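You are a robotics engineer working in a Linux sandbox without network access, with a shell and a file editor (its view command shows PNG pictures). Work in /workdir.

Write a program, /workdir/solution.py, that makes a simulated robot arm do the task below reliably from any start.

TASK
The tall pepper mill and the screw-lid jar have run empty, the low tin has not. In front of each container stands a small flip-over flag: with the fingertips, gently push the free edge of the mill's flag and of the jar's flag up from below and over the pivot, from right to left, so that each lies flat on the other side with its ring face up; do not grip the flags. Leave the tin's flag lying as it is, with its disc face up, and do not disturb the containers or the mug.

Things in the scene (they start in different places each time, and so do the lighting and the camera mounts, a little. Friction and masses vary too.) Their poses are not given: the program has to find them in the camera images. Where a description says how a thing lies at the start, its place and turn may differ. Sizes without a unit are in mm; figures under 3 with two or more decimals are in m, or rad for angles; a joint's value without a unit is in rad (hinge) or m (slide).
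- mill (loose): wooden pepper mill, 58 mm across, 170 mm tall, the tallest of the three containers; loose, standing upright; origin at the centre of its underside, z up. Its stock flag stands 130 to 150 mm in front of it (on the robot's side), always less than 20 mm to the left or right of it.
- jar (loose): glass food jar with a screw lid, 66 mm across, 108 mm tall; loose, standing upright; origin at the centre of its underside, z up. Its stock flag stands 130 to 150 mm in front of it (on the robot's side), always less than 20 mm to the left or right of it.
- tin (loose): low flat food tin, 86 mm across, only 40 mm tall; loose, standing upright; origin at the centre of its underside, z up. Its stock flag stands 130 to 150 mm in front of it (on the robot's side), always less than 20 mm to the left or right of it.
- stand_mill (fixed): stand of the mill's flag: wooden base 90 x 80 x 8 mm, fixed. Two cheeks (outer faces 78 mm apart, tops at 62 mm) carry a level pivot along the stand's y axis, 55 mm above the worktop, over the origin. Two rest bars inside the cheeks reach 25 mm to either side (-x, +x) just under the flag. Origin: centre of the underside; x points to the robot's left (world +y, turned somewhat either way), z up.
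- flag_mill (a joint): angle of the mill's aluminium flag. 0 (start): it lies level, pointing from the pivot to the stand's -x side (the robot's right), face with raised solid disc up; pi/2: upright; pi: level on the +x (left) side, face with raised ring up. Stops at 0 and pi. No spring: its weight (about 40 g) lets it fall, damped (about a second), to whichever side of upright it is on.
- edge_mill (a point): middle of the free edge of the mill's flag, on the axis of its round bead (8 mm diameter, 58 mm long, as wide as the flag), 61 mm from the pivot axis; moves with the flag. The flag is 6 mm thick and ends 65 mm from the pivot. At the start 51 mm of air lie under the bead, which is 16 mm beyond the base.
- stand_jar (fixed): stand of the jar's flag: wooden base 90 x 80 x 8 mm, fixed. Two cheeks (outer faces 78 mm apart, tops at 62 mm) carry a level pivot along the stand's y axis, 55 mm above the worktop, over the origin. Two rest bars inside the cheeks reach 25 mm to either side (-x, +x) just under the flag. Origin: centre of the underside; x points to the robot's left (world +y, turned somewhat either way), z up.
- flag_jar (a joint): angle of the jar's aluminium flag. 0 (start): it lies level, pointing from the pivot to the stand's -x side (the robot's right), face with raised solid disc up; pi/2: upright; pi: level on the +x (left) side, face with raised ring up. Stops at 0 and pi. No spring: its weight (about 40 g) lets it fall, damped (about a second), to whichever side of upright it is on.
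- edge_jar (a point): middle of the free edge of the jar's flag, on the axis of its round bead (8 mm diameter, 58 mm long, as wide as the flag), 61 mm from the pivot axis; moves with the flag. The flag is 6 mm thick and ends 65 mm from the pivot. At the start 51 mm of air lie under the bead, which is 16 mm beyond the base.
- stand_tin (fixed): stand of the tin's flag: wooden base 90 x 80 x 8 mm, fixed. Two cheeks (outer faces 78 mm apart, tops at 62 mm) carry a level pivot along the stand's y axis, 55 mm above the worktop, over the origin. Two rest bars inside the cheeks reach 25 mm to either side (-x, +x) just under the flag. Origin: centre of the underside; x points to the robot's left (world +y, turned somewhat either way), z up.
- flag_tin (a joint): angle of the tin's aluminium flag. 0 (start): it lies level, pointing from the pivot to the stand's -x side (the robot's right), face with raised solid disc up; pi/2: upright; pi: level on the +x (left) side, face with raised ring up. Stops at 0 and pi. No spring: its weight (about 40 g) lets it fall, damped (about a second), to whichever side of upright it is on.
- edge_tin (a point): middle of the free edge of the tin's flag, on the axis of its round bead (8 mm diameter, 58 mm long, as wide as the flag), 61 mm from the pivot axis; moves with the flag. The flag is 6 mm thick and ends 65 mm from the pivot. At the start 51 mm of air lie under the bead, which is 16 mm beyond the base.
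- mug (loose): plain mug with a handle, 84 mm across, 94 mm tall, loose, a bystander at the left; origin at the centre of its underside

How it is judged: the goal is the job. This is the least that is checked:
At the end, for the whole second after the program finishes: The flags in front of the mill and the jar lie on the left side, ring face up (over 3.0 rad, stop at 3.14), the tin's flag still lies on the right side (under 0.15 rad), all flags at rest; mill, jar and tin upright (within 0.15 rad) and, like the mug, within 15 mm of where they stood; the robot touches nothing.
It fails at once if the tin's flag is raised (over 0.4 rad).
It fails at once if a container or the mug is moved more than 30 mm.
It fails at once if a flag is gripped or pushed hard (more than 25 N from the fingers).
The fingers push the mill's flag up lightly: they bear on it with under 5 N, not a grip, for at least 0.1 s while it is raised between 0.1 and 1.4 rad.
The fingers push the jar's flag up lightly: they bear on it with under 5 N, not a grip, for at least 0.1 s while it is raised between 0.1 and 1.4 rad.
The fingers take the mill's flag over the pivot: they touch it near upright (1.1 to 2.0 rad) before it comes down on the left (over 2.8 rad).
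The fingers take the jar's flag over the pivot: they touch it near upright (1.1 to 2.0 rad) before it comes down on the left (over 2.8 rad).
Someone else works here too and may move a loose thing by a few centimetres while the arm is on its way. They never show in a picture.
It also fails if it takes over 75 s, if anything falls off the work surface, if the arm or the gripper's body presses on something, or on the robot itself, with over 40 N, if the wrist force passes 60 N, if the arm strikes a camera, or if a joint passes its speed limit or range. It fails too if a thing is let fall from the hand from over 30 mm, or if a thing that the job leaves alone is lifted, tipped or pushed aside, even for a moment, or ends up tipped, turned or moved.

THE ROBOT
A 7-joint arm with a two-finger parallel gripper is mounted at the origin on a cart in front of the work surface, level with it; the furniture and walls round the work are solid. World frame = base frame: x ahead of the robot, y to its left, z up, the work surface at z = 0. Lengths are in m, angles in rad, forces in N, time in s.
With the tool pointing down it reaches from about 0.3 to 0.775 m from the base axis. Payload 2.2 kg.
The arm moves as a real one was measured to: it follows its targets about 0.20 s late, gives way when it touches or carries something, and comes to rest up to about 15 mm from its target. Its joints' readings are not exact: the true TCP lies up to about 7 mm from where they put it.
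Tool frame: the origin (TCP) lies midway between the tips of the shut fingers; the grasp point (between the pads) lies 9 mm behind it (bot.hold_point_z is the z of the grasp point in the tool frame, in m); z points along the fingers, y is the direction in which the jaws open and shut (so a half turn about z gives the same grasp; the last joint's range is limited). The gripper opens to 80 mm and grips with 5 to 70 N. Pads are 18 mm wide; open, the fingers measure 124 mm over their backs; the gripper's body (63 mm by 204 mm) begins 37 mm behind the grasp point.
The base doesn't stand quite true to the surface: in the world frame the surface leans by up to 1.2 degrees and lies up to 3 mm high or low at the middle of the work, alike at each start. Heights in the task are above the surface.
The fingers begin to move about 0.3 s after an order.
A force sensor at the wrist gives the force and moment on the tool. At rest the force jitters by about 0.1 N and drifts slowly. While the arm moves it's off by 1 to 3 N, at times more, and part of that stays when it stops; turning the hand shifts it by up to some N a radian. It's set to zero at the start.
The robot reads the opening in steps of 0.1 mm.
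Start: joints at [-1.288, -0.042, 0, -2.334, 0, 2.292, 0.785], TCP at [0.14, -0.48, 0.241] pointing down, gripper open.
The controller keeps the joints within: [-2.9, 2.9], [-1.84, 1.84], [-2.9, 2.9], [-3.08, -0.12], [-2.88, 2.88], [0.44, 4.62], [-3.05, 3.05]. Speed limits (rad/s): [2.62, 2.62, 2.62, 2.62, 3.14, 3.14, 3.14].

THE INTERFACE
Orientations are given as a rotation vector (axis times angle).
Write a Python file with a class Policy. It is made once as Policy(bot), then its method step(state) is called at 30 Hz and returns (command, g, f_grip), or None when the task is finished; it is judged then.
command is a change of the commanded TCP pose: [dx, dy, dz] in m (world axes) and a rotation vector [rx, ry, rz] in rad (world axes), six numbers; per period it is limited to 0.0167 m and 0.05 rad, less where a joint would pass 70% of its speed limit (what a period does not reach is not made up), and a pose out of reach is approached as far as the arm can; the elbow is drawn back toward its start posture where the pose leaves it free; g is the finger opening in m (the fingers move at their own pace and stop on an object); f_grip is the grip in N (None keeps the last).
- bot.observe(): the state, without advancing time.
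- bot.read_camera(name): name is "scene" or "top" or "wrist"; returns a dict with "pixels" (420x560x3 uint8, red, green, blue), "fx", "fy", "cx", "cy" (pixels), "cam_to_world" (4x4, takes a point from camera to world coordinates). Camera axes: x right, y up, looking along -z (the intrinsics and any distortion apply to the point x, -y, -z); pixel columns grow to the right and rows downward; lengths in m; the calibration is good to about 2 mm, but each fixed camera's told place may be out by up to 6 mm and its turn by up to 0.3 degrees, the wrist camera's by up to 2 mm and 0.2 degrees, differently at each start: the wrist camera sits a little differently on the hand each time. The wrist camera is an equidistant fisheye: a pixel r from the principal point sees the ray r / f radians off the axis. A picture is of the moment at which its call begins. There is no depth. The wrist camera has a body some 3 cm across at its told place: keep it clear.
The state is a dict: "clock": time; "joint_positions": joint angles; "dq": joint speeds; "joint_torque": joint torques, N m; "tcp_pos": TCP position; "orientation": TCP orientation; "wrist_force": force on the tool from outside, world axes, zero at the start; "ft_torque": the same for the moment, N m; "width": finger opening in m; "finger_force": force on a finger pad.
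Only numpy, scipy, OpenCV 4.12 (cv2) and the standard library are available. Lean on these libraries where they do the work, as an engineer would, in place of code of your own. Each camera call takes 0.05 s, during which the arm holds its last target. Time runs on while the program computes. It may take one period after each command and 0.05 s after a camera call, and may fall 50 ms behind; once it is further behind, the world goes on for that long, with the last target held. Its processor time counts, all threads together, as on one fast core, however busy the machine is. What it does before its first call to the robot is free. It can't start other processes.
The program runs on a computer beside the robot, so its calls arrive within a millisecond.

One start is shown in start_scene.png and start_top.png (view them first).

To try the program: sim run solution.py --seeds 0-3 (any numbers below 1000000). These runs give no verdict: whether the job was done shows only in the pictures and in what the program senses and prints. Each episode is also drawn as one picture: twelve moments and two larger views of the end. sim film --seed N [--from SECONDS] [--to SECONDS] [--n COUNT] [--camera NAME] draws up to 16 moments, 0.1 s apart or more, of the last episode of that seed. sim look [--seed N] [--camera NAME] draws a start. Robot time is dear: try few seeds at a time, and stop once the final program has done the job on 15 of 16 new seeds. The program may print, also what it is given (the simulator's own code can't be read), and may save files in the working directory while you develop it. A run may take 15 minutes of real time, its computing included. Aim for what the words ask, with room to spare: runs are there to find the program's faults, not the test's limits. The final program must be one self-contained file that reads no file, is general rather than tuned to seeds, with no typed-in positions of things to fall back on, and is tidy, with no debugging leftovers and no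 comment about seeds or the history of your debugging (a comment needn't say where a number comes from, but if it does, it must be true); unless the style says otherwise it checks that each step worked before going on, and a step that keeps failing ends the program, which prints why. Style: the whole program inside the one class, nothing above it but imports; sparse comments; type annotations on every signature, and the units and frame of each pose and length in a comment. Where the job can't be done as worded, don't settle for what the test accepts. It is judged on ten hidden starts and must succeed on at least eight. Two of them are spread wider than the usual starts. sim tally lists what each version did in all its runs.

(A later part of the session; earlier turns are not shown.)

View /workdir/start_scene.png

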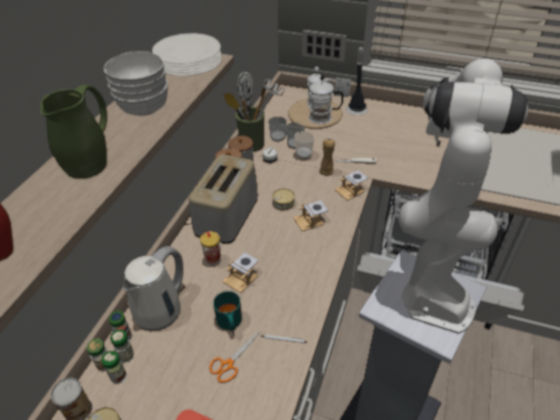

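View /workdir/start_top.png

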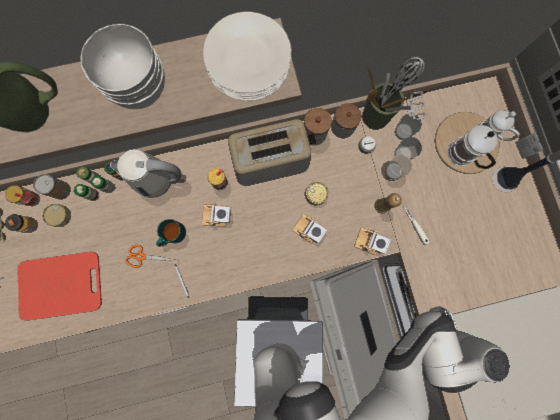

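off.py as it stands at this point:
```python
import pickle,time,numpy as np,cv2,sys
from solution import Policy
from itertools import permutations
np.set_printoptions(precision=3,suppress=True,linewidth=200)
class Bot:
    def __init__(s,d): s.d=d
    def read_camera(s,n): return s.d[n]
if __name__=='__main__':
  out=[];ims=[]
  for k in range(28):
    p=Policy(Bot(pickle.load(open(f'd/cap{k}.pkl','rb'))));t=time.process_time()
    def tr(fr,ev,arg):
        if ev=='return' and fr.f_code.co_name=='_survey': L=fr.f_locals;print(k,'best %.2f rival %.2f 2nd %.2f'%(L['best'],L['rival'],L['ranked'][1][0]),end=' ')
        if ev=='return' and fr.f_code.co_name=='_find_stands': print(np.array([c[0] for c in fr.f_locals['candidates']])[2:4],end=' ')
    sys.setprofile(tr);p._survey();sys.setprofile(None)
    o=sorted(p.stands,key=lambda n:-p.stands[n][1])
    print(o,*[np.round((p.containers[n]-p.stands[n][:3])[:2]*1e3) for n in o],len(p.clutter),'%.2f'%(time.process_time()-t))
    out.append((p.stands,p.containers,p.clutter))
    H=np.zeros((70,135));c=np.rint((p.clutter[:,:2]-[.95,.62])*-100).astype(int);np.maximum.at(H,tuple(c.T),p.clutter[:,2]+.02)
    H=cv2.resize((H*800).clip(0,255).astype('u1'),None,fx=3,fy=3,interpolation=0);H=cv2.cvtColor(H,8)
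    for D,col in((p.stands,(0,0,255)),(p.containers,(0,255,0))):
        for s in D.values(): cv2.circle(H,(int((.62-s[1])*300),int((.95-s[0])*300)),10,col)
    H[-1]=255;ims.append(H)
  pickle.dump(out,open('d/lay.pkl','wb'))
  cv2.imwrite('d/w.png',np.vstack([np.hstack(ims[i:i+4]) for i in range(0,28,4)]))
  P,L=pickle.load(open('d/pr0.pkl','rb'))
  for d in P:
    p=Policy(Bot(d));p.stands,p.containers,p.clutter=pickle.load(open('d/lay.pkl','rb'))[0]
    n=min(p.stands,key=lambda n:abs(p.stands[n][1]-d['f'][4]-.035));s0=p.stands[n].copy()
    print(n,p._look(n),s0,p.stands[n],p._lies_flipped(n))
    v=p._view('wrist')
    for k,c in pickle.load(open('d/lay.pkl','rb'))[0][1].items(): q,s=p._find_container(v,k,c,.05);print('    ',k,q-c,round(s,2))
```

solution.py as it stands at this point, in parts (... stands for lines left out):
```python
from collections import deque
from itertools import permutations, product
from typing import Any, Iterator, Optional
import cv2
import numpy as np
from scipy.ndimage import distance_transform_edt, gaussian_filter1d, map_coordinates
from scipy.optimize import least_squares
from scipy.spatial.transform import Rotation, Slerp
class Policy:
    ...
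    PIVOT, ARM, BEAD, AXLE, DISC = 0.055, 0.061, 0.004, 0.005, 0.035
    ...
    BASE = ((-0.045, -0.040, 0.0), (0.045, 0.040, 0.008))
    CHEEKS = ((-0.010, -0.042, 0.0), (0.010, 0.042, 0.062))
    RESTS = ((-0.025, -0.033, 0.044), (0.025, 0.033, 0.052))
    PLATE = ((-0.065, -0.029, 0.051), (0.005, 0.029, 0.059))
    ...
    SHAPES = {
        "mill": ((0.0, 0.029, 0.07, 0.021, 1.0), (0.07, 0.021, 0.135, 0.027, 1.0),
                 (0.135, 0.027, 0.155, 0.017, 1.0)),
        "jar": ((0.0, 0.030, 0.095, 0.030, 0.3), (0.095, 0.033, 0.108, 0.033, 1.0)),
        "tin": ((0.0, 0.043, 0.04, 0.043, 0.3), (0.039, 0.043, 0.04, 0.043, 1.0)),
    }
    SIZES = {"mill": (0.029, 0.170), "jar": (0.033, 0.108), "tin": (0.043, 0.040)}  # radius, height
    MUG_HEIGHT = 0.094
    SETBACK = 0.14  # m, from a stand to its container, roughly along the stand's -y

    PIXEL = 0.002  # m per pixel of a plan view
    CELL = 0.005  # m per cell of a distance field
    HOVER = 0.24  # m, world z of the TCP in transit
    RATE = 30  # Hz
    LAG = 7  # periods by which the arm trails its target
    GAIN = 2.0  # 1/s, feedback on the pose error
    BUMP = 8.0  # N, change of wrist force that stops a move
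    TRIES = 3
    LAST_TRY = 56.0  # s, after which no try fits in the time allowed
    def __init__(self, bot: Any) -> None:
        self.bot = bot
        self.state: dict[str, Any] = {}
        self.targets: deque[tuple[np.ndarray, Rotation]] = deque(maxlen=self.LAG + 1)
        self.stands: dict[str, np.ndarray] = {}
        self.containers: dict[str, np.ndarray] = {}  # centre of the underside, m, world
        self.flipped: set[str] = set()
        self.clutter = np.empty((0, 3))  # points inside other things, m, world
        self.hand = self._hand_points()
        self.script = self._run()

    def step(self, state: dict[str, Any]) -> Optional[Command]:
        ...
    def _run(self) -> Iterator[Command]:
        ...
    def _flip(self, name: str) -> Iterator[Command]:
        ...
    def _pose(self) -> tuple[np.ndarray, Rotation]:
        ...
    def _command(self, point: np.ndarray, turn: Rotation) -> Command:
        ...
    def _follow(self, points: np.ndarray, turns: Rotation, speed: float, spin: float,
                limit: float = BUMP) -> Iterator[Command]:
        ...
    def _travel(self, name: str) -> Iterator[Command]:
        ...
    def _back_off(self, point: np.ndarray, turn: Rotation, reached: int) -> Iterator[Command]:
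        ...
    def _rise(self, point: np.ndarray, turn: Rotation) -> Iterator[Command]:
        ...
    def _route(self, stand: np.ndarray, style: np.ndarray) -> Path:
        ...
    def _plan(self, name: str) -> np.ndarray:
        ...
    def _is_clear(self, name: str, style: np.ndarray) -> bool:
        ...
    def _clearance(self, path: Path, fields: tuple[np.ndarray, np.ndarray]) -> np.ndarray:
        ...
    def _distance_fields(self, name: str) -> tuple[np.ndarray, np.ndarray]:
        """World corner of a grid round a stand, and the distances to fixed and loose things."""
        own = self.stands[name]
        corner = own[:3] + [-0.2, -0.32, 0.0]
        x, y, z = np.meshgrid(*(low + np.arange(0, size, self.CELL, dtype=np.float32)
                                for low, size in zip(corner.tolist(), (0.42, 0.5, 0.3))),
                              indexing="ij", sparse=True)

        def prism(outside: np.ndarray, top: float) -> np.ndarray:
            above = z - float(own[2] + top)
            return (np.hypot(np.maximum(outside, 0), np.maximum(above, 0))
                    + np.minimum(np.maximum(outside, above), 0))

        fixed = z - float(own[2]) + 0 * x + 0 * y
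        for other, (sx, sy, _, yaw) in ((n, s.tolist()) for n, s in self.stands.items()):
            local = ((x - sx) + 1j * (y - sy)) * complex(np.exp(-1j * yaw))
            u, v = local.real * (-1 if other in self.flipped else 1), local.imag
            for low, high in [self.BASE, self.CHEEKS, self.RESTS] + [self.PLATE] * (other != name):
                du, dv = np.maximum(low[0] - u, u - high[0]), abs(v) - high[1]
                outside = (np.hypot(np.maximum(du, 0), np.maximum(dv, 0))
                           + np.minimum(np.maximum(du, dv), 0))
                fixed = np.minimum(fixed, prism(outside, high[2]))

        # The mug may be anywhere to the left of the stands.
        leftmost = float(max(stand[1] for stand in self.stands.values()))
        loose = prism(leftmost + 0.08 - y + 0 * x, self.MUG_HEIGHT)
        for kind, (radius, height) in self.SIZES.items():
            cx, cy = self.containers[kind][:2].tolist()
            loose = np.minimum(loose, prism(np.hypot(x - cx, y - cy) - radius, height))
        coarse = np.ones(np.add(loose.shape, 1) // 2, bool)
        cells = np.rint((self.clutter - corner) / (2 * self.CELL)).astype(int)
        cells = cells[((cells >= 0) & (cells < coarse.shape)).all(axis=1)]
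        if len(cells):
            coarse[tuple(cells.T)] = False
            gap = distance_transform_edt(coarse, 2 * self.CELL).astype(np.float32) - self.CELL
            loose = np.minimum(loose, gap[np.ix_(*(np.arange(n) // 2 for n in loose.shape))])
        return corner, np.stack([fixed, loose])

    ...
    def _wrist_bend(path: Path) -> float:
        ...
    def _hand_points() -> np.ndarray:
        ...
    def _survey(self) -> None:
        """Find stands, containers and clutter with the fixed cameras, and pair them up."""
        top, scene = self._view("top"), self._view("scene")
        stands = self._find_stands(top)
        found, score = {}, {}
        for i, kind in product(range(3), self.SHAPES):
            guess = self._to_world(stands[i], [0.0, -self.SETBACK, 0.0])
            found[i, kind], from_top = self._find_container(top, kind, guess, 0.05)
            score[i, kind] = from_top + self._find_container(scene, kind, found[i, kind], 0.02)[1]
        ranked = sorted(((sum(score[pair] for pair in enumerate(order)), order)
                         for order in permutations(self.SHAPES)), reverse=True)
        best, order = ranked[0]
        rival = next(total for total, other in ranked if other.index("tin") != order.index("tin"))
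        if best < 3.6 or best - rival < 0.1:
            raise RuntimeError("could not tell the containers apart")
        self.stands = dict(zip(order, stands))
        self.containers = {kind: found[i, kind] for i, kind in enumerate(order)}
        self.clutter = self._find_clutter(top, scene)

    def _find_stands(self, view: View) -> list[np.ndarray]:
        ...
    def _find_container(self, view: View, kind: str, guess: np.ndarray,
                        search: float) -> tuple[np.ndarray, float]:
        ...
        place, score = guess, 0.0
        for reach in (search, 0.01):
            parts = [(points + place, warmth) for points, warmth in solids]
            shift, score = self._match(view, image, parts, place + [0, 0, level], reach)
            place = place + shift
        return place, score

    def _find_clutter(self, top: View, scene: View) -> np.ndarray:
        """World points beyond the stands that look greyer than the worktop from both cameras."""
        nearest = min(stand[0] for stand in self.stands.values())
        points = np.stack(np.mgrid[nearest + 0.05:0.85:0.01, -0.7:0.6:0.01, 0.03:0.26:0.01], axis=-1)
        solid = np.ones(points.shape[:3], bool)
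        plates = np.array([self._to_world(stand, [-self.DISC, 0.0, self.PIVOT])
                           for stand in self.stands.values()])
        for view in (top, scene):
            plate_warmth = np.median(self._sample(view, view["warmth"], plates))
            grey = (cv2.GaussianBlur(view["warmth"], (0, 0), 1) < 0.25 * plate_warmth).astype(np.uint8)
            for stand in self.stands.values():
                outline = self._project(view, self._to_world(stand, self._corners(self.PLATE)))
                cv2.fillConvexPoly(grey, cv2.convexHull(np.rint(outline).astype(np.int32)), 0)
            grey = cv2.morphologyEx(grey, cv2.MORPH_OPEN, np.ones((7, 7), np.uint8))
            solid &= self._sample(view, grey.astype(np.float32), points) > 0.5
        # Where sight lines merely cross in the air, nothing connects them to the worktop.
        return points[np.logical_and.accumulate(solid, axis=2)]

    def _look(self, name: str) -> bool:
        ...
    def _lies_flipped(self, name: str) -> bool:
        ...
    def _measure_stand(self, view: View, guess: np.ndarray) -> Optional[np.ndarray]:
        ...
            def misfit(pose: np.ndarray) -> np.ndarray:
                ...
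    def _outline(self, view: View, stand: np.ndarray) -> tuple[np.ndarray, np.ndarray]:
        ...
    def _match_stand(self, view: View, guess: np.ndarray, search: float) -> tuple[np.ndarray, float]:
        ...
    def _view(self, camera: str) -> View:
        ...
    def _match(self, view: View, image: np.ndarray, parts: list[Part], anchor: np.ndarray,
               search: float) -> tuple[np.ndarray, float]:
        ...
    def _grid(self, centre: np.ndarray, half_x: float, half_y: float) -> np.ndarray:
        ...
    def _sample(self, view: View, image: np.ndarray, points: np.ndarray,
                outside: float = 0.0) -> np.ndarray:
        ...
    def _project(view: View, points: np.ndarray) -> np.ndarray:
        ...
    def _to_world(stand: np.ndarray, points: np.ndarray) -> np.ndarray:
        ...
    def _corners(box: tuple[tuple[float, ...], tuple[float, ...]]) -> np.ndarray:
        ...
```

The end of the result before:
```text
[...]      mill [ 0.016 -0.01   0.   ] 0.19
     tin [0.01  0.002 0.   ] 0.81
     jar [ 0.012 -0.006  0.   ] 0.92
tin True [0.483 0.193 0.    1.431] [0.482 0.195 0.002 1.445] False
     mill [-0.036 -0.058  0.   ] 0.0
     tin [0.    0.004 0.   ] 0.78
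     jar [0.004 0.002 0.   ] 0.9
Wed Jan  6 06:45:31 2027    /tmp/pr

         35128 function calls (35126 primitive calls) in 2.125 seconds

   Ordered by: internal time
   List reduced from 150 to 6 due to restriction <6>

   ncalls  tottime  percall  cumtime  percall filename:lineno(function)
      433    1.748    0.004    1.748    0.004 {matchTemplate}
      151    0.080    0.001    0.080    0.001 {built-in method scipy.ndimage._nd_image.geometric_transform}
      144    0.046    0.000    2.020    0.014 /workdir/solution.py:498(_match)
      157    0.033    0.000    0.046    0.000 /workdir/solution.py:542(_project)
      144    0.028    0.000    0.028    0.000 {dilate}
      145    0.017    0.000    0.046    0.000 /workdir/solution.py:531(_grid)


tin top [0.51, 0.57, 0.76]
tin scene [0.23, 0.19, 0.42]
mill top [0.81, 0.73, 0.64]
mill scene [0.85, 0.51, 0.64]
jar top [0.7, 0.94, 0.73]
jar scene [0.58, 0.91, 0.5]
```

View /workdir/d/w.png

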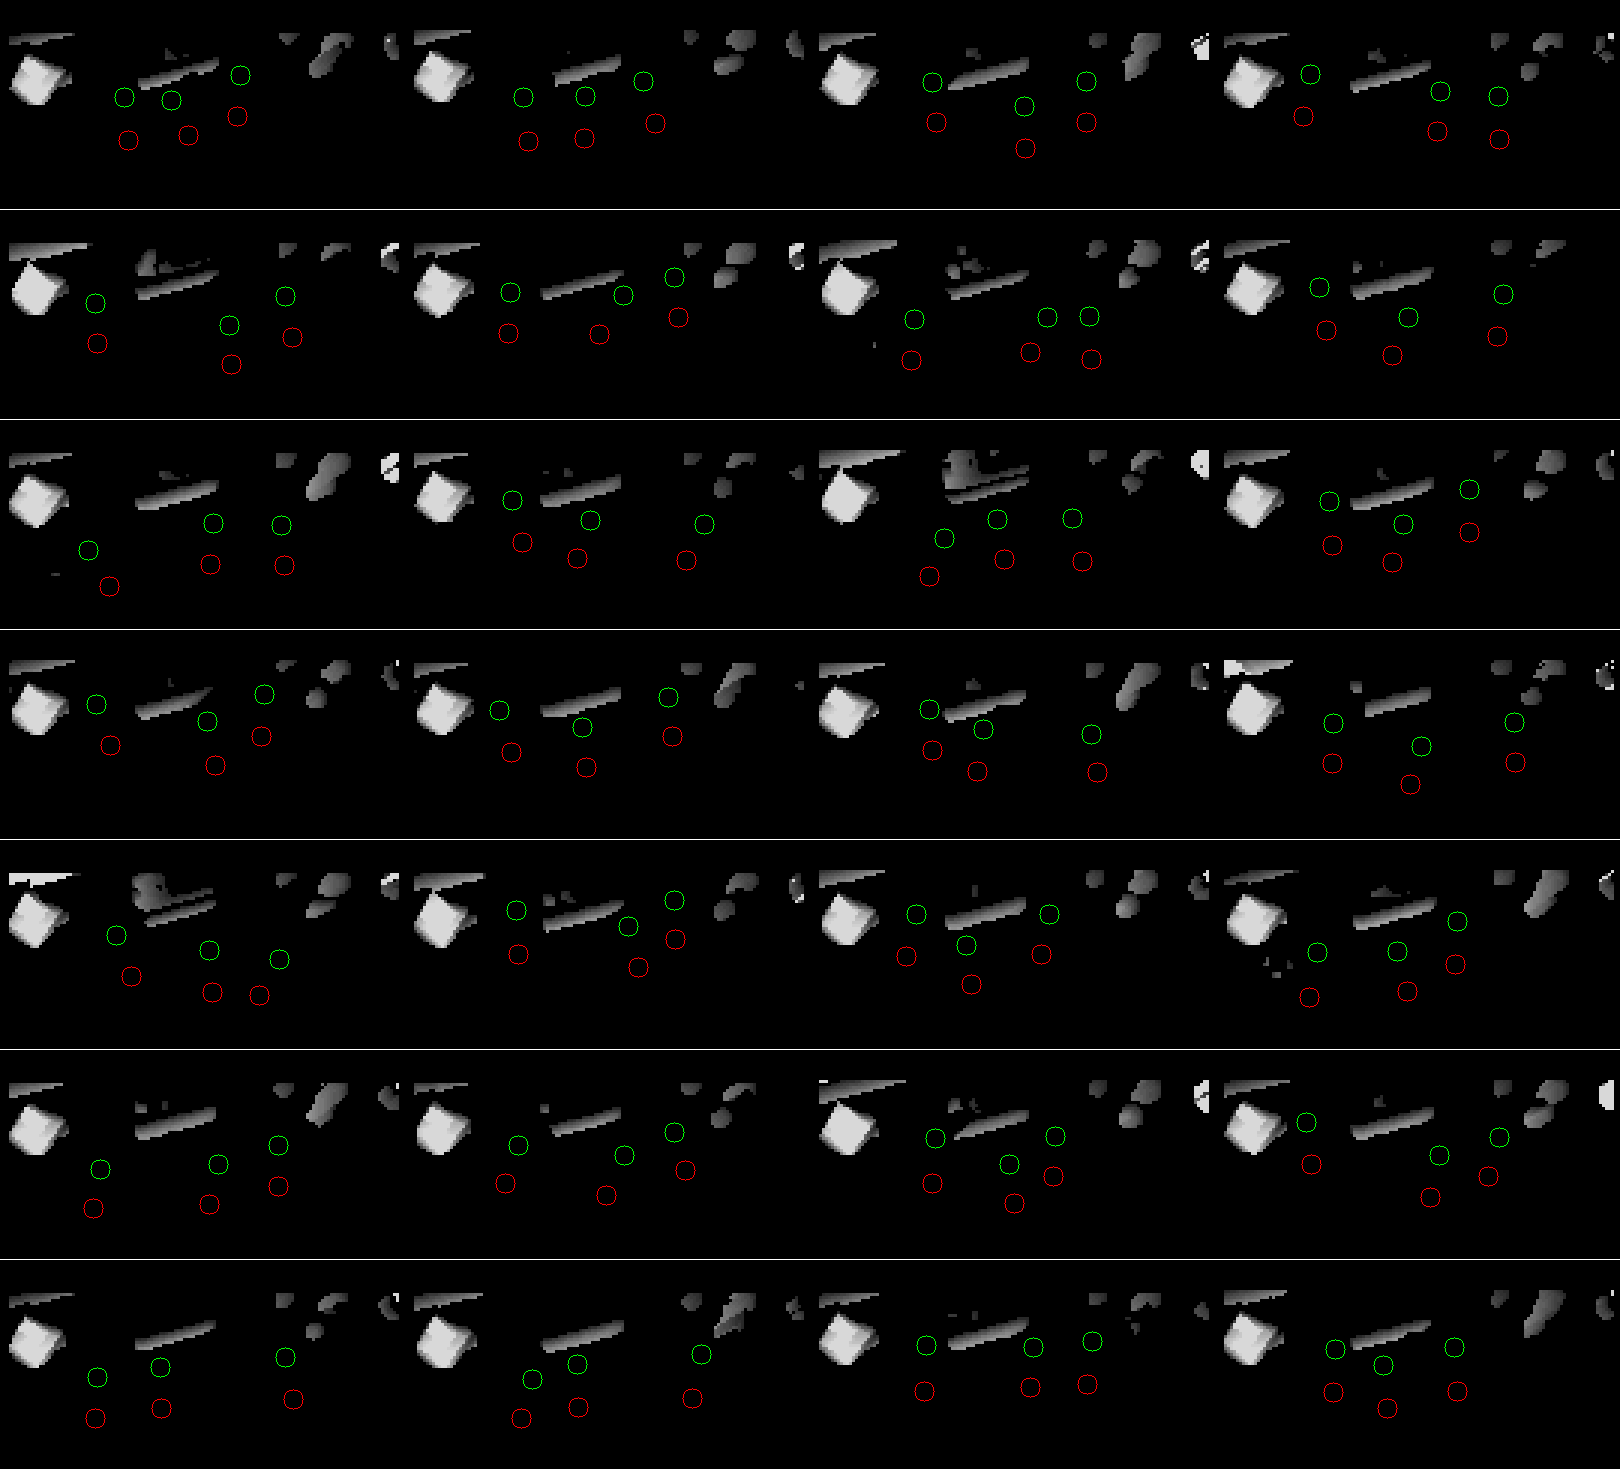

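```bash
cd /workdir; python3 - <<'E'
s=open('solution.py').read()
def rep(a,b):
    global s
    assert s.count(a)==1,a
    s=s.replace(a,b)
def between(a,b,new):
    global s
    i=s.index(a);j=s.index(b,i);s=s[:i]+new+s[j:]
between("            guess = self._to_world(stands[i]","        ranked =",'''            fits = []
            for bearing in (-0.5, 0.0, 0.5):
                guess = stands[i][:3] + self.SETBACK * np.array([np.cos(bearing), np.sin(bearing), 0])
                place, from_top = self._find_container(top, kind, guess, 0.036)
                from_side = self._find_container(scene, kind, place, 0.02)[1]
                stray = max(abs(np.linalg.norm(place - stands[i][:3]) - self.SETBACK) - 0.02, 0)
                fits.append((place, from_top + from_side - stray / 0.02))
            found[i, kind], score[i, kind] = max(fits, key=lambda fit: fit[1])
''')
rep("# m, from a stand to its container, roughly along the stand's -y","# m, from a stand to its container")
rep("self._find_clutter(top, scene)","self._find_clutter(top)")
between("    def _find_clutter","    def _look",'''    def _find_clutter(self, view: View) -> np.ndarray:
        """World points on the worktop covered by sizeable grey things other than the flags."""
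        plates = np.array([self._to_world(stand, [-self.DISC, 0.0, self.PIVOT])
                           for stand in self.stands.values()])
        plate_warmth = np.median(self._sample(view, view["warmth"], plates))
        grey = (cv2.GaussianBlur(view["warmth"], (0, 0), 1) < 0.2 * plate_warmth).astype(np.float32)
        for stand in self.stands.values():
            outline = self._project(view, self._to_world(stand, self._corners(self.PLATE)))
            cv2.fillConvexPoly(grey, cv2.convexHull(np.rint(outline).astype(np.int32)), 0)
        grey = cv2.morphologyEx(grey, cv2.MORPH_OPEN, np.ones((7, 7), np.uint8))
        points = self._grid(np.array([0.6, 0.0, 0.0]), 0.25, 0.7)[::2, ::2].reshape(-1, 3)
        return points[self._sample(view, grey, points) > 0.5]

''')
between("        coarse = np.ones(","        return corner, np.stack",'''        # Only what lies beyond the stand counts as clutter: nearer, grey is the drop off the edge.
        free = np.ones(loose.shape[:2], bool)
        cells = np.rint((self.clutter[self.clutter[:, 0] > own[0] + 0.06] - corner)[:, :2] / self.CELL)
        cells = cells[((cells >= 0) & (cells < free.shape)).all(axis=1)].astype(int)
        if len(cells):
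            free[tuple(cells.T)] = False
            outside = distance_transform_edt(free, self.CELL) - distance_transform_edt(~free, self.CELL)
            loose = np.minimum(loose, prism(outside.astype(np.float32)[..., None], self.CLUTTER_HEIGHT))
''')
rep("    MUG_HEIGHT = 0.094\n","    MUG_HEIGHT, CLUTTER_HEIGHT = 0.094, 0.2  # m; the second is assumed\n")
rep("# points inside other things, m, world","# footprints of other things, m, world")
open('solution.py','w').write(s)
E
sed -i 's/p.clutter\[:,2\]+.02/p.clutter[:,2]+.2/; s/H=np.zeros((70,135))/H=np.zeros((70,145))/; s/\[.95,.62\]/[.95,.72]/; s/(.62-s\[1\])/(.72-s[1])/' off.py
OMP_NUM_THREADS=1 python3 off.py | head -28
cat > plan.py <<'E'
import pickle,time,numpy as np,sys
from solution import Policy
from scipy.spatial.transform import Rotation as Rot,Slerp
np.set_printoptions(precision=2,suppress=True,linewidth=200)
def fk(q):
    T=np.eye(4);o=[]
    for a,d,al,t in zip([0,0,0,.0825,-.0825,0,.088],[.333,0,.316,0,.384,0,0],np.array([0,-1,1,1,-1,1,1])*np.pi/2,q):
        c,s,ca,sa=np.cos(t),np.sin(t),np.cos(al),np.sin(al)
        T=T@np.array([[c,-s,0,a],[s*ca,c*ca,-sa,-d*sa],[s*sa,c*sa,ca,d*ca],[0,0,0,1]]);o.append(T)
    p=T[:3,3]+.2192*T[:3,2];R=T[:3,:3]@Rot.from_rotvec([0,0,-np.pi/4]).as_matrix()
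    J=np.array([np.r_[np.cross(t[:3,2],p-t[:3,3]),t[:3,2]] for t in o]).T
    return p,Rot.from_matrix(R),J
q0=np.array([-1.288,-.042,0,-2.334,0,2.292,.785])
def drive(p,gen,q,Q):
    for c in gen:
        x,R,J=fk(q);tp,tR=p.targets[-1];e=np.r_[tp-x,(tR*R.inv()).as_rotvec()]
        Ji=np.linalg.pinv(J);n=np.zeros(7);n[2]=-q[2]*.03
        q=q+Ji@e+(np.eye(7)-Ji@J)@n;Q.append(q)
        p.state=dict(tcp_pos=tp,orientation=tR.as_rotvec(),wrist_force=np.zeros(3),clock=0)
    return q
def job(k):
    p=Policy(None);p.stands,p.containers,p.clutter=pickle.load(open('d/lay.pkl','rb'))[k]
    x,R,J=fk(q0);q=q0;p.state=dict(tcp_pos=x,orientation=R.as_rotvec(),wrist_force=np.zeros(3),clock=0);p.targets.extend([(x,R)]*8)
    p._look=lambda n:True;o=''
    for n in sorted(('mill','jar'),key=lambda n:-p.stands[n][1]):
        t=time.process_time()
        try: st=p._plan(n)
        except RuntimeError as e: o+=f'{k} {e}\n';continue
        t=time.process_time()-t
        path=p._route(p.stands[n],st);c=p._clearance(path,p._distance_fields(n))
        Q=[];q=drive(p,p._travel(n),q,Q);q=drive(p,p._flip(n),q,Q);Q=np.array(Q)
        o+=f'{k:2d} {n:4s} {p.stands[n][:2]} {np.degrees(p.stands[n][3])-90:4.0f} style {np.degrees(st[:4]).round()} {st[4]} clr {(c*1e3).round()} bend {p._wrist_bend(path):.2f} cpu {t:.1f} T {len(Q)/30:.1f} dq {abs(np.diff(Q,axis=0)).max(0)[4:]*30} q4 {Q[:,3].min():.2f} q5 {Q[:,4].max():.2f} q6 {Q[:,5].max():.2f} q7 {Q[:,6].min():.2f}\n'
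        p.flipped.add(n)
    return o
if __name__=='__main__':
    from multiprocessing import Pool
    print(''.join(Pool(4).map(job,range(28))))
E
OMP_NUM_THREADS=1 python3 plan.py
```

View /workdir/d/w.png

```text
[1.846 1.136] 0 best 5.33 rival 4.29 2nd 4.31 ['tin', 'jar', 'mill'] [144.  12.] [119.  57.] [140.  -8.] 5857 2.95
[1.799 1.096] 1 best 5.30 rival 4.16 2nd 4.32 ['mill', 'jar', 'tin'] [148.  16.] [138.  -2.] [140.  42.] 5644 2.80
[1.826 1.12 ] 2 best 5.28 rival 4.16 2nd 4.16 ['mill', 'tin', 'jar'] [134.  10.] [144.   4.] [136.  -2.] 5903 2.83
[1.813 1.138] 3 best 5.26 rival 4.30 2nd 4.30 ['jar', 'mill', 'tin'] [142. -24.] [134. -10.] [146.   6.] 6101 3.25
[1.821 1.225] 4 best 5.11 rival 4.00 2nd 4.00 ['tin', 'jar', 'mill'] [134.   8.] [132.   8.] [136.  20.] 6922 2.86
[1.839 1.241] 5 best 4.69 rival 3.68 2nd 3.71 ['jar', 'mill', 'tin'] [134.  -6.] [129. -77.] [132.  14.] 5924 3.18
[1.793 1.274] 6 best 5.12 rival 3.81 2nd 4.14 ['mill', 'tin', 'jar'] [134. -10.] [117. -57.] [142.   6.] 6852 2.79
[1.776 1.196] 7 best 5.24 rival 4.08 2nd 4.09 ['mill', 'tin', 'jar'] [142.  24.] [127. -53.] [140. -18.] 5935 2.92
[1.83  1.179] 8 best 5.34 rival 4.21 2nd 4.25 ['jar', 'tin', 'mill'] [121.  71.] [136. -10.] [132.  12.] 6069 2.78
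[1.771 1.234] 9 best 5.21 rival 3.95 2nd 4.27 ['mill', 'jar', 'tin'] [141.  33.] [125. -43.] [121. -63.] 5869 2.78
[1.779 1.239] 10 best 5.08 rival 3.91 2nd 3.98 ['tin', 'jar', 'mill'] [129. -49.] [132.  22.] [143.  31.] 8156 2.84
[1.786 1.045] 11 best 5.30 rival 4.21 2nd 4.21 ['jar', 'tin', 'mill'] [146.  10.] [126. -38.] [144.   0.] 6230 2.96
[1.813 1.246] 12 best 5.09 rival 4.16 2nd 4.31 ['tin', 'mill', 'jar'] [134.  46.] [149.  23.] [142. -12.] 5849 2.83
[1.842 1.149] 13 best 5.32 rival 4.06 2nd 4.30 ['mill', 'jar', 'tin'] [140.  40.] [132.  14.] [132.  12.] 5673 2.89
[1.857 1.13 ] 14 best 5.34 rival 4.13 2nd 4.30 ['mill', 'jar', 'tin'] [134.  10.] [139. -21.] [128.  20.] 6139 2.84
[1.796 1.246] 15 best 4.72 rival 3.51 2nd 3.71 ['jar', 'tin', 'mill'] [132.  -4.] [126. -38.] [136.   4.] 6324 2.82
[1.811 1.189] 16 best 5.19 rival 4.17 2nd 4.21 ['jar', 'mill', 'tin'] [135.  49.] [140.   8.] [121. -67.] 7909 2.82
[1.856 1.266] 17 best 5.20 rival 4.10 2nd 4.10 ['mill', 'tin', 'jar'] [146.   6.] [139.  31.] [132.   2.] 6580 2.85
[1.854 1.082] 18 best 5.35 rival 4.15 2nd 4.31 ['mill', 'jar', 'tin'] [139. -33.] [130.  16.] [133. -25.] 6289 2.71
[1.827 1.181] 19 best 5.23 rival 4.14 2nd 4.37 ['jar', 'mill', 'tin'] [147. -29.] [134.  32.] [142.  -6.] 6215 2.71
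[1.841 1.2  ] 20 best 5.22 rival 4.30 2nd 4.30 ['mill', 'tin', 'jar'] [130. -22.] [134. -30.] [136.  -2.] 6370 2.82
[1.747 1.37 ] 21 best 4.66 rival 3.83 2nd 3.83 ['jar', 'mill', 'tin'] [127. -43.] [133. -63.] [126.  36.] 5396 2.78
[1.846 1.285] 22 best 4.78 rival 4.12 2nd 4.12 ['mill', 'jar', 'tin'] [150. -12.] [130.  16.] [136.  -8.] 6904 2.79
[1.872 1.039] 23 best 5.30 rival 4.05 2nd 4.25 ['mill', 'jar', 'tin'] [140.  18.] [141. -29.] [130. -38.] 5948 2.87
[1.791 1.192] 24 best 4.92 rival 3.90 2nd 4.20 ['mill', 'jar', 'tin'] [136.  -8.] [134.   2.] [139.  27.] 5429 2.73
[1.775 1.077] 25 best 4.87 rival 4.06 2nd 4.06 ['mill', 'tin', 'jar'] [129. -39.] [142.   2.] [145. -29.] 6240 2.72
[1.825 1.326] 26 best 5.26 rival 4.11 2nd 4.17 ['mill', 'tin', 'jar'] [150.  -8.] [136. -10.] [144. -16.] 5966 2.77
[1.824 1.207] 27 best 5.26 rival 4.07 2nd 4.28 ['tin', 'mill', 'jar'] [142.  -8.] [144.  14.] [144.   8.] 5972 2.74
 0 jar  [ 0.5  -0.01]   32 style [32. 20. 12.  0.] 0.01 clr [11. 38.] bend 0.68 cpu 0.7 T 16.4 dq [1.08 0.77 0.85] q4 -2.39 q5 0.69 q6 2.49 q7 -2.08
 0 mill [ 0.56 -0.17]    6 style [46. 20. 24. 15.] 0.01 clr [15. 35.] bend 0.60 cpu 0.5 T 13.5 dq [1.37 0.41 0.71] q4 -2.31 q5 1.06 q6 2.60 q7 -1.84
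 1 mill [0.48 0.21]    2 style [39. 35. 12.  0.] 0.01 clr [15. 34.] bend 0.53 cpu 0.6 T 16.8 dq [2.09 0.56 1.77] q4 -2.52 q5 1.65 q6 2.69 q7 -2.10
 1 jar  [0.49 0.02]   -2 style [46. 20. 12.  0.] 0.0 clr [15. 45.] bend 0.41 cpu 0.3 T 12.8 dq [1.89 0.77 1.51] q4 -2.52 q5 1.30 q6 2.79 q7 -2.09
 2 mill [0.54 0.2 ]  -18 style [46. 20.  0. 15.] 0.01 clr [15. 34.] bend 0.46 cpu 0.5 T 16.7 dq [1.52 0.56 1.23] q4 -2.42 q5 1.64 q6 2.73 q7 -1.59
 2 jar  [ 0.54 -0.3 ]   -2 style [46.  5. 12.  0.] 0.0 clr [15. 52.] bend 0.57 cpu 0.2 T 14.3 dq [1.06 0.91 0.77] q4 -2.10 q5 0.74 q6 2.65 q7 -1.84
 3 jar  [0.56 0.32]  -14 style [46.  5.  0.  0.] 0.01 clr [20. 37.] bend 0.47 cpu 0.3 T 17.0 dq [1.92 0.67 1.86] q4 -2.33 q5 1.67 q6 2.70 q7 -1.73
 3 mill [ 0.51 -0.12]    8 style [39. 20. 24. 15.] 0.01 clr [15. 24.] bend 0.54 cpu 0.7 T 14.9 dq [1.5  0.47 0.84] q4 -2.42 q5 1.20 q6 2.65 q7 -1.97
 4 jar  [ 0.43 -0.15]    6 style [46. 20. 12.  0.] 0.0 clr [15. 42.] bend 0.60 cpu 0.5 T 16.0 dq [1.21 0.79 0.95] q4 -2.51 q5 0.81 q6 2.57 q7 -2.10
 4 mill [ 0.53 -0.35]   26 style [39.  5. 24. 15.] 0.01 clr [15. 29.] bend 0.72 cpu 0.7 T 13.3 dq [30.63 16.09  8.2 ] q4 -2.43 q5 0.64 q6 2.51 q7 -2.15
 5 jar  [0.54 0.27]  -12 style [46.  5.  0.  0.] 0.01 clr [19. 34.] bend 0.48 cpu 0.4 T 16.6 dq [1.71 0.61 1.66] q4 -2.35 q5 1.62 q6 2.70 q7 -1.79
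 5 mill [ 0.53 -0.03]   -8 style [46. 35. 24. 15.] 0.01 clr [14. 32.] bend 0.61 cpu 0.8 T 14.6 dq [1.8  0.51 1.17] q4 -2.44 q5 1.67 q6 2.62 q7 -2.02
 6 mill [0.45 0.28]   -6 style [46. 35. 12. 15.] 0.01 clr [15. 24.] bend 0.39 cpu 0.7 T 17.7 dq [2.84 0.77 2.18] q4 -2.62 q5 2.08 q6 2.87 q7 -1.97
 6 jar  [ 0.45 -0.32]   18 style [46.  5. 12. 15.] 0.01 clr [15. 38.] bend 0.59 cpu 0.3 T 15.3 dq [0.88 0.95 0.7 ] q4 -2.27 q5 0.52 q6 2.61 q7 -1.88
 7 mill [0.55 0.25]    4 style [46. 35. 24. 15.] 0.01 clr [15. 30.] bend 0.44 cpu 0.7 T 18.0 dq [2.45 0.72 1.85] q4 -2.33 q5 1.91 q6 2.82 q7 -2.00
 7 jar  [ 0.53 -0.32]    4 style [46.  5. 12.  0.] 0.01 clr [15. 41.] bend 0.59 cpu 0.3 T 14.7 dq [1.13 0.86 0.88] q4 -2.08 q5 0.65 q6 2.62 q7 -1.91
 8 jar  [0.39 0.25]   24 style [46. 35. 12.  0.] 0.0 clr [15. 44.] bend 0.62 cpu 0.3 T 17.2 dq [1.57 0.73 1.31] q4 -2.56 q5 1.39 q6 2.57 q7 -2.15
 8 mill [ 0.46 -0.33]   -6 style [46. 35. 24. 15.] 0.0 clr [13. 45.] bend 0.91 cpu 0.5 T 16.4 dq [0.94 0.48 0.33] q4 -2.45 q5 1.02 q6 2.31 q7 -1.84
 9 mill [0.54 0.23]    0 style [32. 35. 12.  0.] 0.01 clr [15. 30.] bend 0.52 cpu 0.6 T 17.0 dq [2.01 0.62 1.81] q4 -2.35 q5 1.49 q6 2.72 q7 -1.87
 9 jar  [0.49 0.04]  -30 style [46. 35. 12.  0.] 0.0 clr [14. 45.] bend 0.43 cpu 0.3 T 13.4 dq [2.9  0.79 2.55] q4 -2.69 q5 2.01 q6 2.83 q7 -2.24
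10 jar  [ 0.48 -0.03]   12 style [39. 20. 12.  0.] 0.01 clr [15. 35.] bend 0.55 cpu 0.5 T 16.0 dq [1.42 0.72 1.14] q4 -2.50 q5 0.93 q6 2.64 q7 -2.07
10 mill [ 0.48 -0.29]   -2 style [46. 35. 12. 15.] 0.0 clr [15. 45.] bend 0.95 cpu 0.3 T 14.0 dq [0.77 0.66 0.29] q4 -2.36 q5 0.75 q6 2.30 q7 -1.69
11 jar  [0.53 0.23]    8 style [39. 35. 24. 15.] 0.01 clr [15. 34.] bend 0.50 cpu 0.6 T 17.7 dq [2.21 0.63 1.59] q4 -2.35 q5 1.82 q6 2.75 q7 -2.02
11 mill [ 0.57 -0.23]  -10 style [46. 20. 24. 15.] 0.01 clr [15. 51.] bend 0.50 cpu 0.4 T 15.1 dq [1.56 0.52 0.9 ] q4 -2.16 q5 1.19 q6 2.70 q7 -1.77
12 mill [ 0.5 -0.1]    0 style [ 39.  20.   0. -15.] 0.01 clr [15. 30.] bend 0.72 cpu 0.6 T 15.8 dq [0.77 0.85 1.12] q4 -2.33 q5 0.71 q6 2.45 q7 -2.09
12 jar  [ 0.59 -0.25]   12 style [ 32.   5.  12. -15.] 0.01 clr [15. 21.] bend 0.64 cpu 0.7 T 12.4 dq [0.75 0.93 1.27] q4 -2.29 q5 0.55 q6 2.58 q7 -2.13
13 mill [0.54 0.26]   16 style [32. 35. 24. 15.] 0.01 clr [15. 20.] bend 0.55 cpu 0.7 T 17.9 dq [1.91 0.55 1.3 ] q4 -2.33 q5 1.65 q6 2.69 q7 -1.93
13 jar  [0.49 0.01]  -12 style [46.  5.  0.  0.] 0.0 clr [19. 35.] bend 0.51 cpu 0.3 T 12.8 dq [1.08 0.83 1.13] q4 -2.44 q5 1.17 q6 2.68 q7 -1.90
14 no room for the hand at the mill's flag
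14 jar  [0.48 0.06]   -2 style [46. 20. 12.  0.] 0.0 clr [15. 43.] bend 0.37 cpu 0.3 T 15.8 dq [2.02 0.72 1.61] q4 -2.56 q5 1.40 q6 2.84 q7 -2.13
15 jar  [0.51 0.23]    0 style [46.  5.  0.  0.] 0.01 clr [20. 33.] bend 0.54 cpu 0.3 T 16.2 dq [1.26 0.68 1.26] q4 -2.33 q5 1.33 q6 2.65 q7 -1.82
15 mill [ 0.51 -0.38]  -16 style [46. 35. 12. 15.] 0.01 clr [15. 45.] bend 1.01 cpu 0.3 T 16.1 dq [0.81 0.53 0.37] q4 -2.17 q5 0.80 q6 2.26 q7 -1.56
16 jar  [0.5  0.18]   20 style [32.  5.  0.  0.] 0.01 clr [20. 31.] bend 0.58 cpu 0.6 T 15.6 dq [0.9  0.66 0.97] q4 -2.34 q5 0.78 q6 2.62 q7 -1.70
16 mill [ 0.44 -0.09]  -18 style [ 32.  35.  12. -15.] 0.01 clr [ 9. 37.] bend 0.60 cpu 0.6 T 13.7 dq [1.39 0.67 1.79] q4 -2.64 q5 1.40 q6 2.55 q7 -2.44
17 no room for the hand at the mill's flag
17 jar  [ 0.62 -0.28]   -8 style [46. 20. 24. 15.] 0.01 clr [14. 25.] bend 0.61 cpu 0.7 T 16.4 dq [1.25 0.5  0.69] q4 -2.33 q5 1.03 q6 2.59 q7 -1.62
18 mill [0.56 0.3 ]    6 style [ 32.  35.  12. -15.] 0.01 clr [15. 10.] bend 0.53 cpu 0.6 T 17.7 dq [1.71 0.7  2.02] q4 -2.33 q5 1.31 q6 2.74 q7 -1.98
18 jar  [0.47 0.08]   10 style [46. 20. 12.  0.] 0.0 clr [15. 41.] bend 0.44 cpu 0.3 T 13.1 dq [1.77 0.8  1.41] q4 -2.55 q5 1.22 q6 2.76 q7 -2.10
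19 jar  [0.43 0.3 ]  -28 style [46. 35.  0.  0.] 0.01 clr [19. 43.] bend 0.31 cpu 0.5 T 17.5 dq [3.78 1.   3.43] q4 -2.72 q5 2.39 q6 2.95 q7 -2.11
19 mill [ 0.44 -0.02]   -4 style [32. 35. 24.  0.] 0.01 clr [10. 49.] bend 0.63 cpu 0.7 T 14.2 dq [1.76 0.51 1.67] q4 -2.70 q5 1.72 q6 2.58 q7 -2.51
20 mill [0.42 0.31]   -4 style [46. 35. 12.  0.] 0.01 clr [15. 16.] bend 0.37 cpu 0.7 T 17.6 dq [3.4  0.91 3.  ] q4 -2.66 q5 2.14 q6 2.90 q7 -2.25
20 jar  [ 0.5  -0.31]   -2 style [46.  5. 12.  0.] 0.0 clr [15. 52.] bend 0.52 cpu 0.2 T 15.0 dq [1.2  0.84 0.89] q4 -2.31 q5 0.73 q6 2.69 q7 -1.92
21 jar  [0.5  0.28]  -30 style [46. 35.  0.  0.] 0.01 clr [19. 30.] bend 0.35 cpu 0.6 T 17.4 dq [2.97 0.91 2.7 ] q4 -2.55 q5 2.22 q6 2.90 q7 -1.99
21 mill [ 0.46 -0.05]  -34 style [46. 35. 12.  0.] 0.01 clr [15. 38.] bend 0.49 cpu 0.4 T 14.2 dq [2.4  0.7  2.09] q4 -2.73 q5 1.86 q6 2.75 q7 -2.26
22 mill [0.5  0.21]   10 style [39. 35. 12.  0.] 0.01 clr [15. 32.] bend 0.60 cpu 0.6 T 16.9 dq [1.7  0.54 1.4 ] q4 -2.36 q5 1.40 q6 2.60 q7 -2.00
22 jar  [ 0.44 -0.06]   -2 style [ 32.  20.  12. -15.] 0.01 clr [15. 51.] bend 0.45 cpu 0.6 T 13.3 dq [1.33 0.81 1.62] q4 -2.67 q5 1.16 q6 2.73 q7 -2.43
23 no room for the hand at the mill's flag
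23 jar  [ 0.46 -0.1 ]   -6 style [46. 20. 12.  0.] 0.0 clr [13. 43.] bend 0.48 cpu 0.3 T 15.7 dq [1.62 0.75 1.29] q4 -2.55 q5 1.10 q6 2.72 q7 -2.10
24 mill [0.42 0.3 ]  -22 style [32. 35.  0. 15.] 0.01 clr [15. 34.] bend 0.37 cpu 0.6 T 17.4 dq [2.89 0.78 2.25] q4 -2.74 q5 2.07 q6 2.88 q7 -1.58
24 jar  [0.45 0.08]   -4 style [46. 35. 12.  0.] 0.01 clr [15. 46.] bend 0.59 cpu 0.3 T 13.5 dq [1.74 0.81 1.48] q4 -2.63 q5 1.54 q6 2.62 q7 -2.20
25 mill [0.42 0.23]   -2 style [46. 35. 12.  0.] 0.01 clr [13. 16.] bend 0.46 cpu 0.7 T 17.0 dq [2.63 0.71 2.29] q4 -2.71 q5 1.92 q6 2.79 q7 -2.26
25 jar  [ 0.49 -0.34]    0 style [46.  5. 12.  0.] 0.01 clr [15. 44.] bend 0.55 cpu 0.4 T 14.8 dq [1.2  0.83 0.94] q4 -2.43 q5 0.67 q6 2.66 q7 -1.94
26 mill [0.51 0.24]    8 style [46. 35. 24. 15.] 0.01 clr [15. 42.] bend 0.48 cpu 0.5 T 17.9 dq [2.34 0.65 1.71] q4 -2.40 q5 1.88 q6 2.77 q7 -2.04
26 jar  [ 0.53 -0.3 ]   14 style [46.  5. 24. 15.] 0.01 clr [14. 52.] bend 0.54 cpu 0.4 T 15.3 dq [1.34 0.61 0.7 ] q4 -2.13 q5 0.84 q6 2.67 q7 -2.04
27 mill [0.46 0.04]   14 style [46. 20. 12.  0.] 0.01 clr [15. 30.] bend 0.48 cpu 0.5 T 16.2 dq [1.54 0.76 1.25] q4 -2.61 q5 1.07 q6 2.71 q7 -2.13
27 jar  [ 0.51 -0.19]    8 style [46.  5. 12.  0.] 0.0 clr [15. 47.] bend 0.46 cpu 0.2 T 12.7 dq [1.29 0.87 0.96] q4 -2.46 q5 0.75 q6 2.76 q7 -1.97
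```

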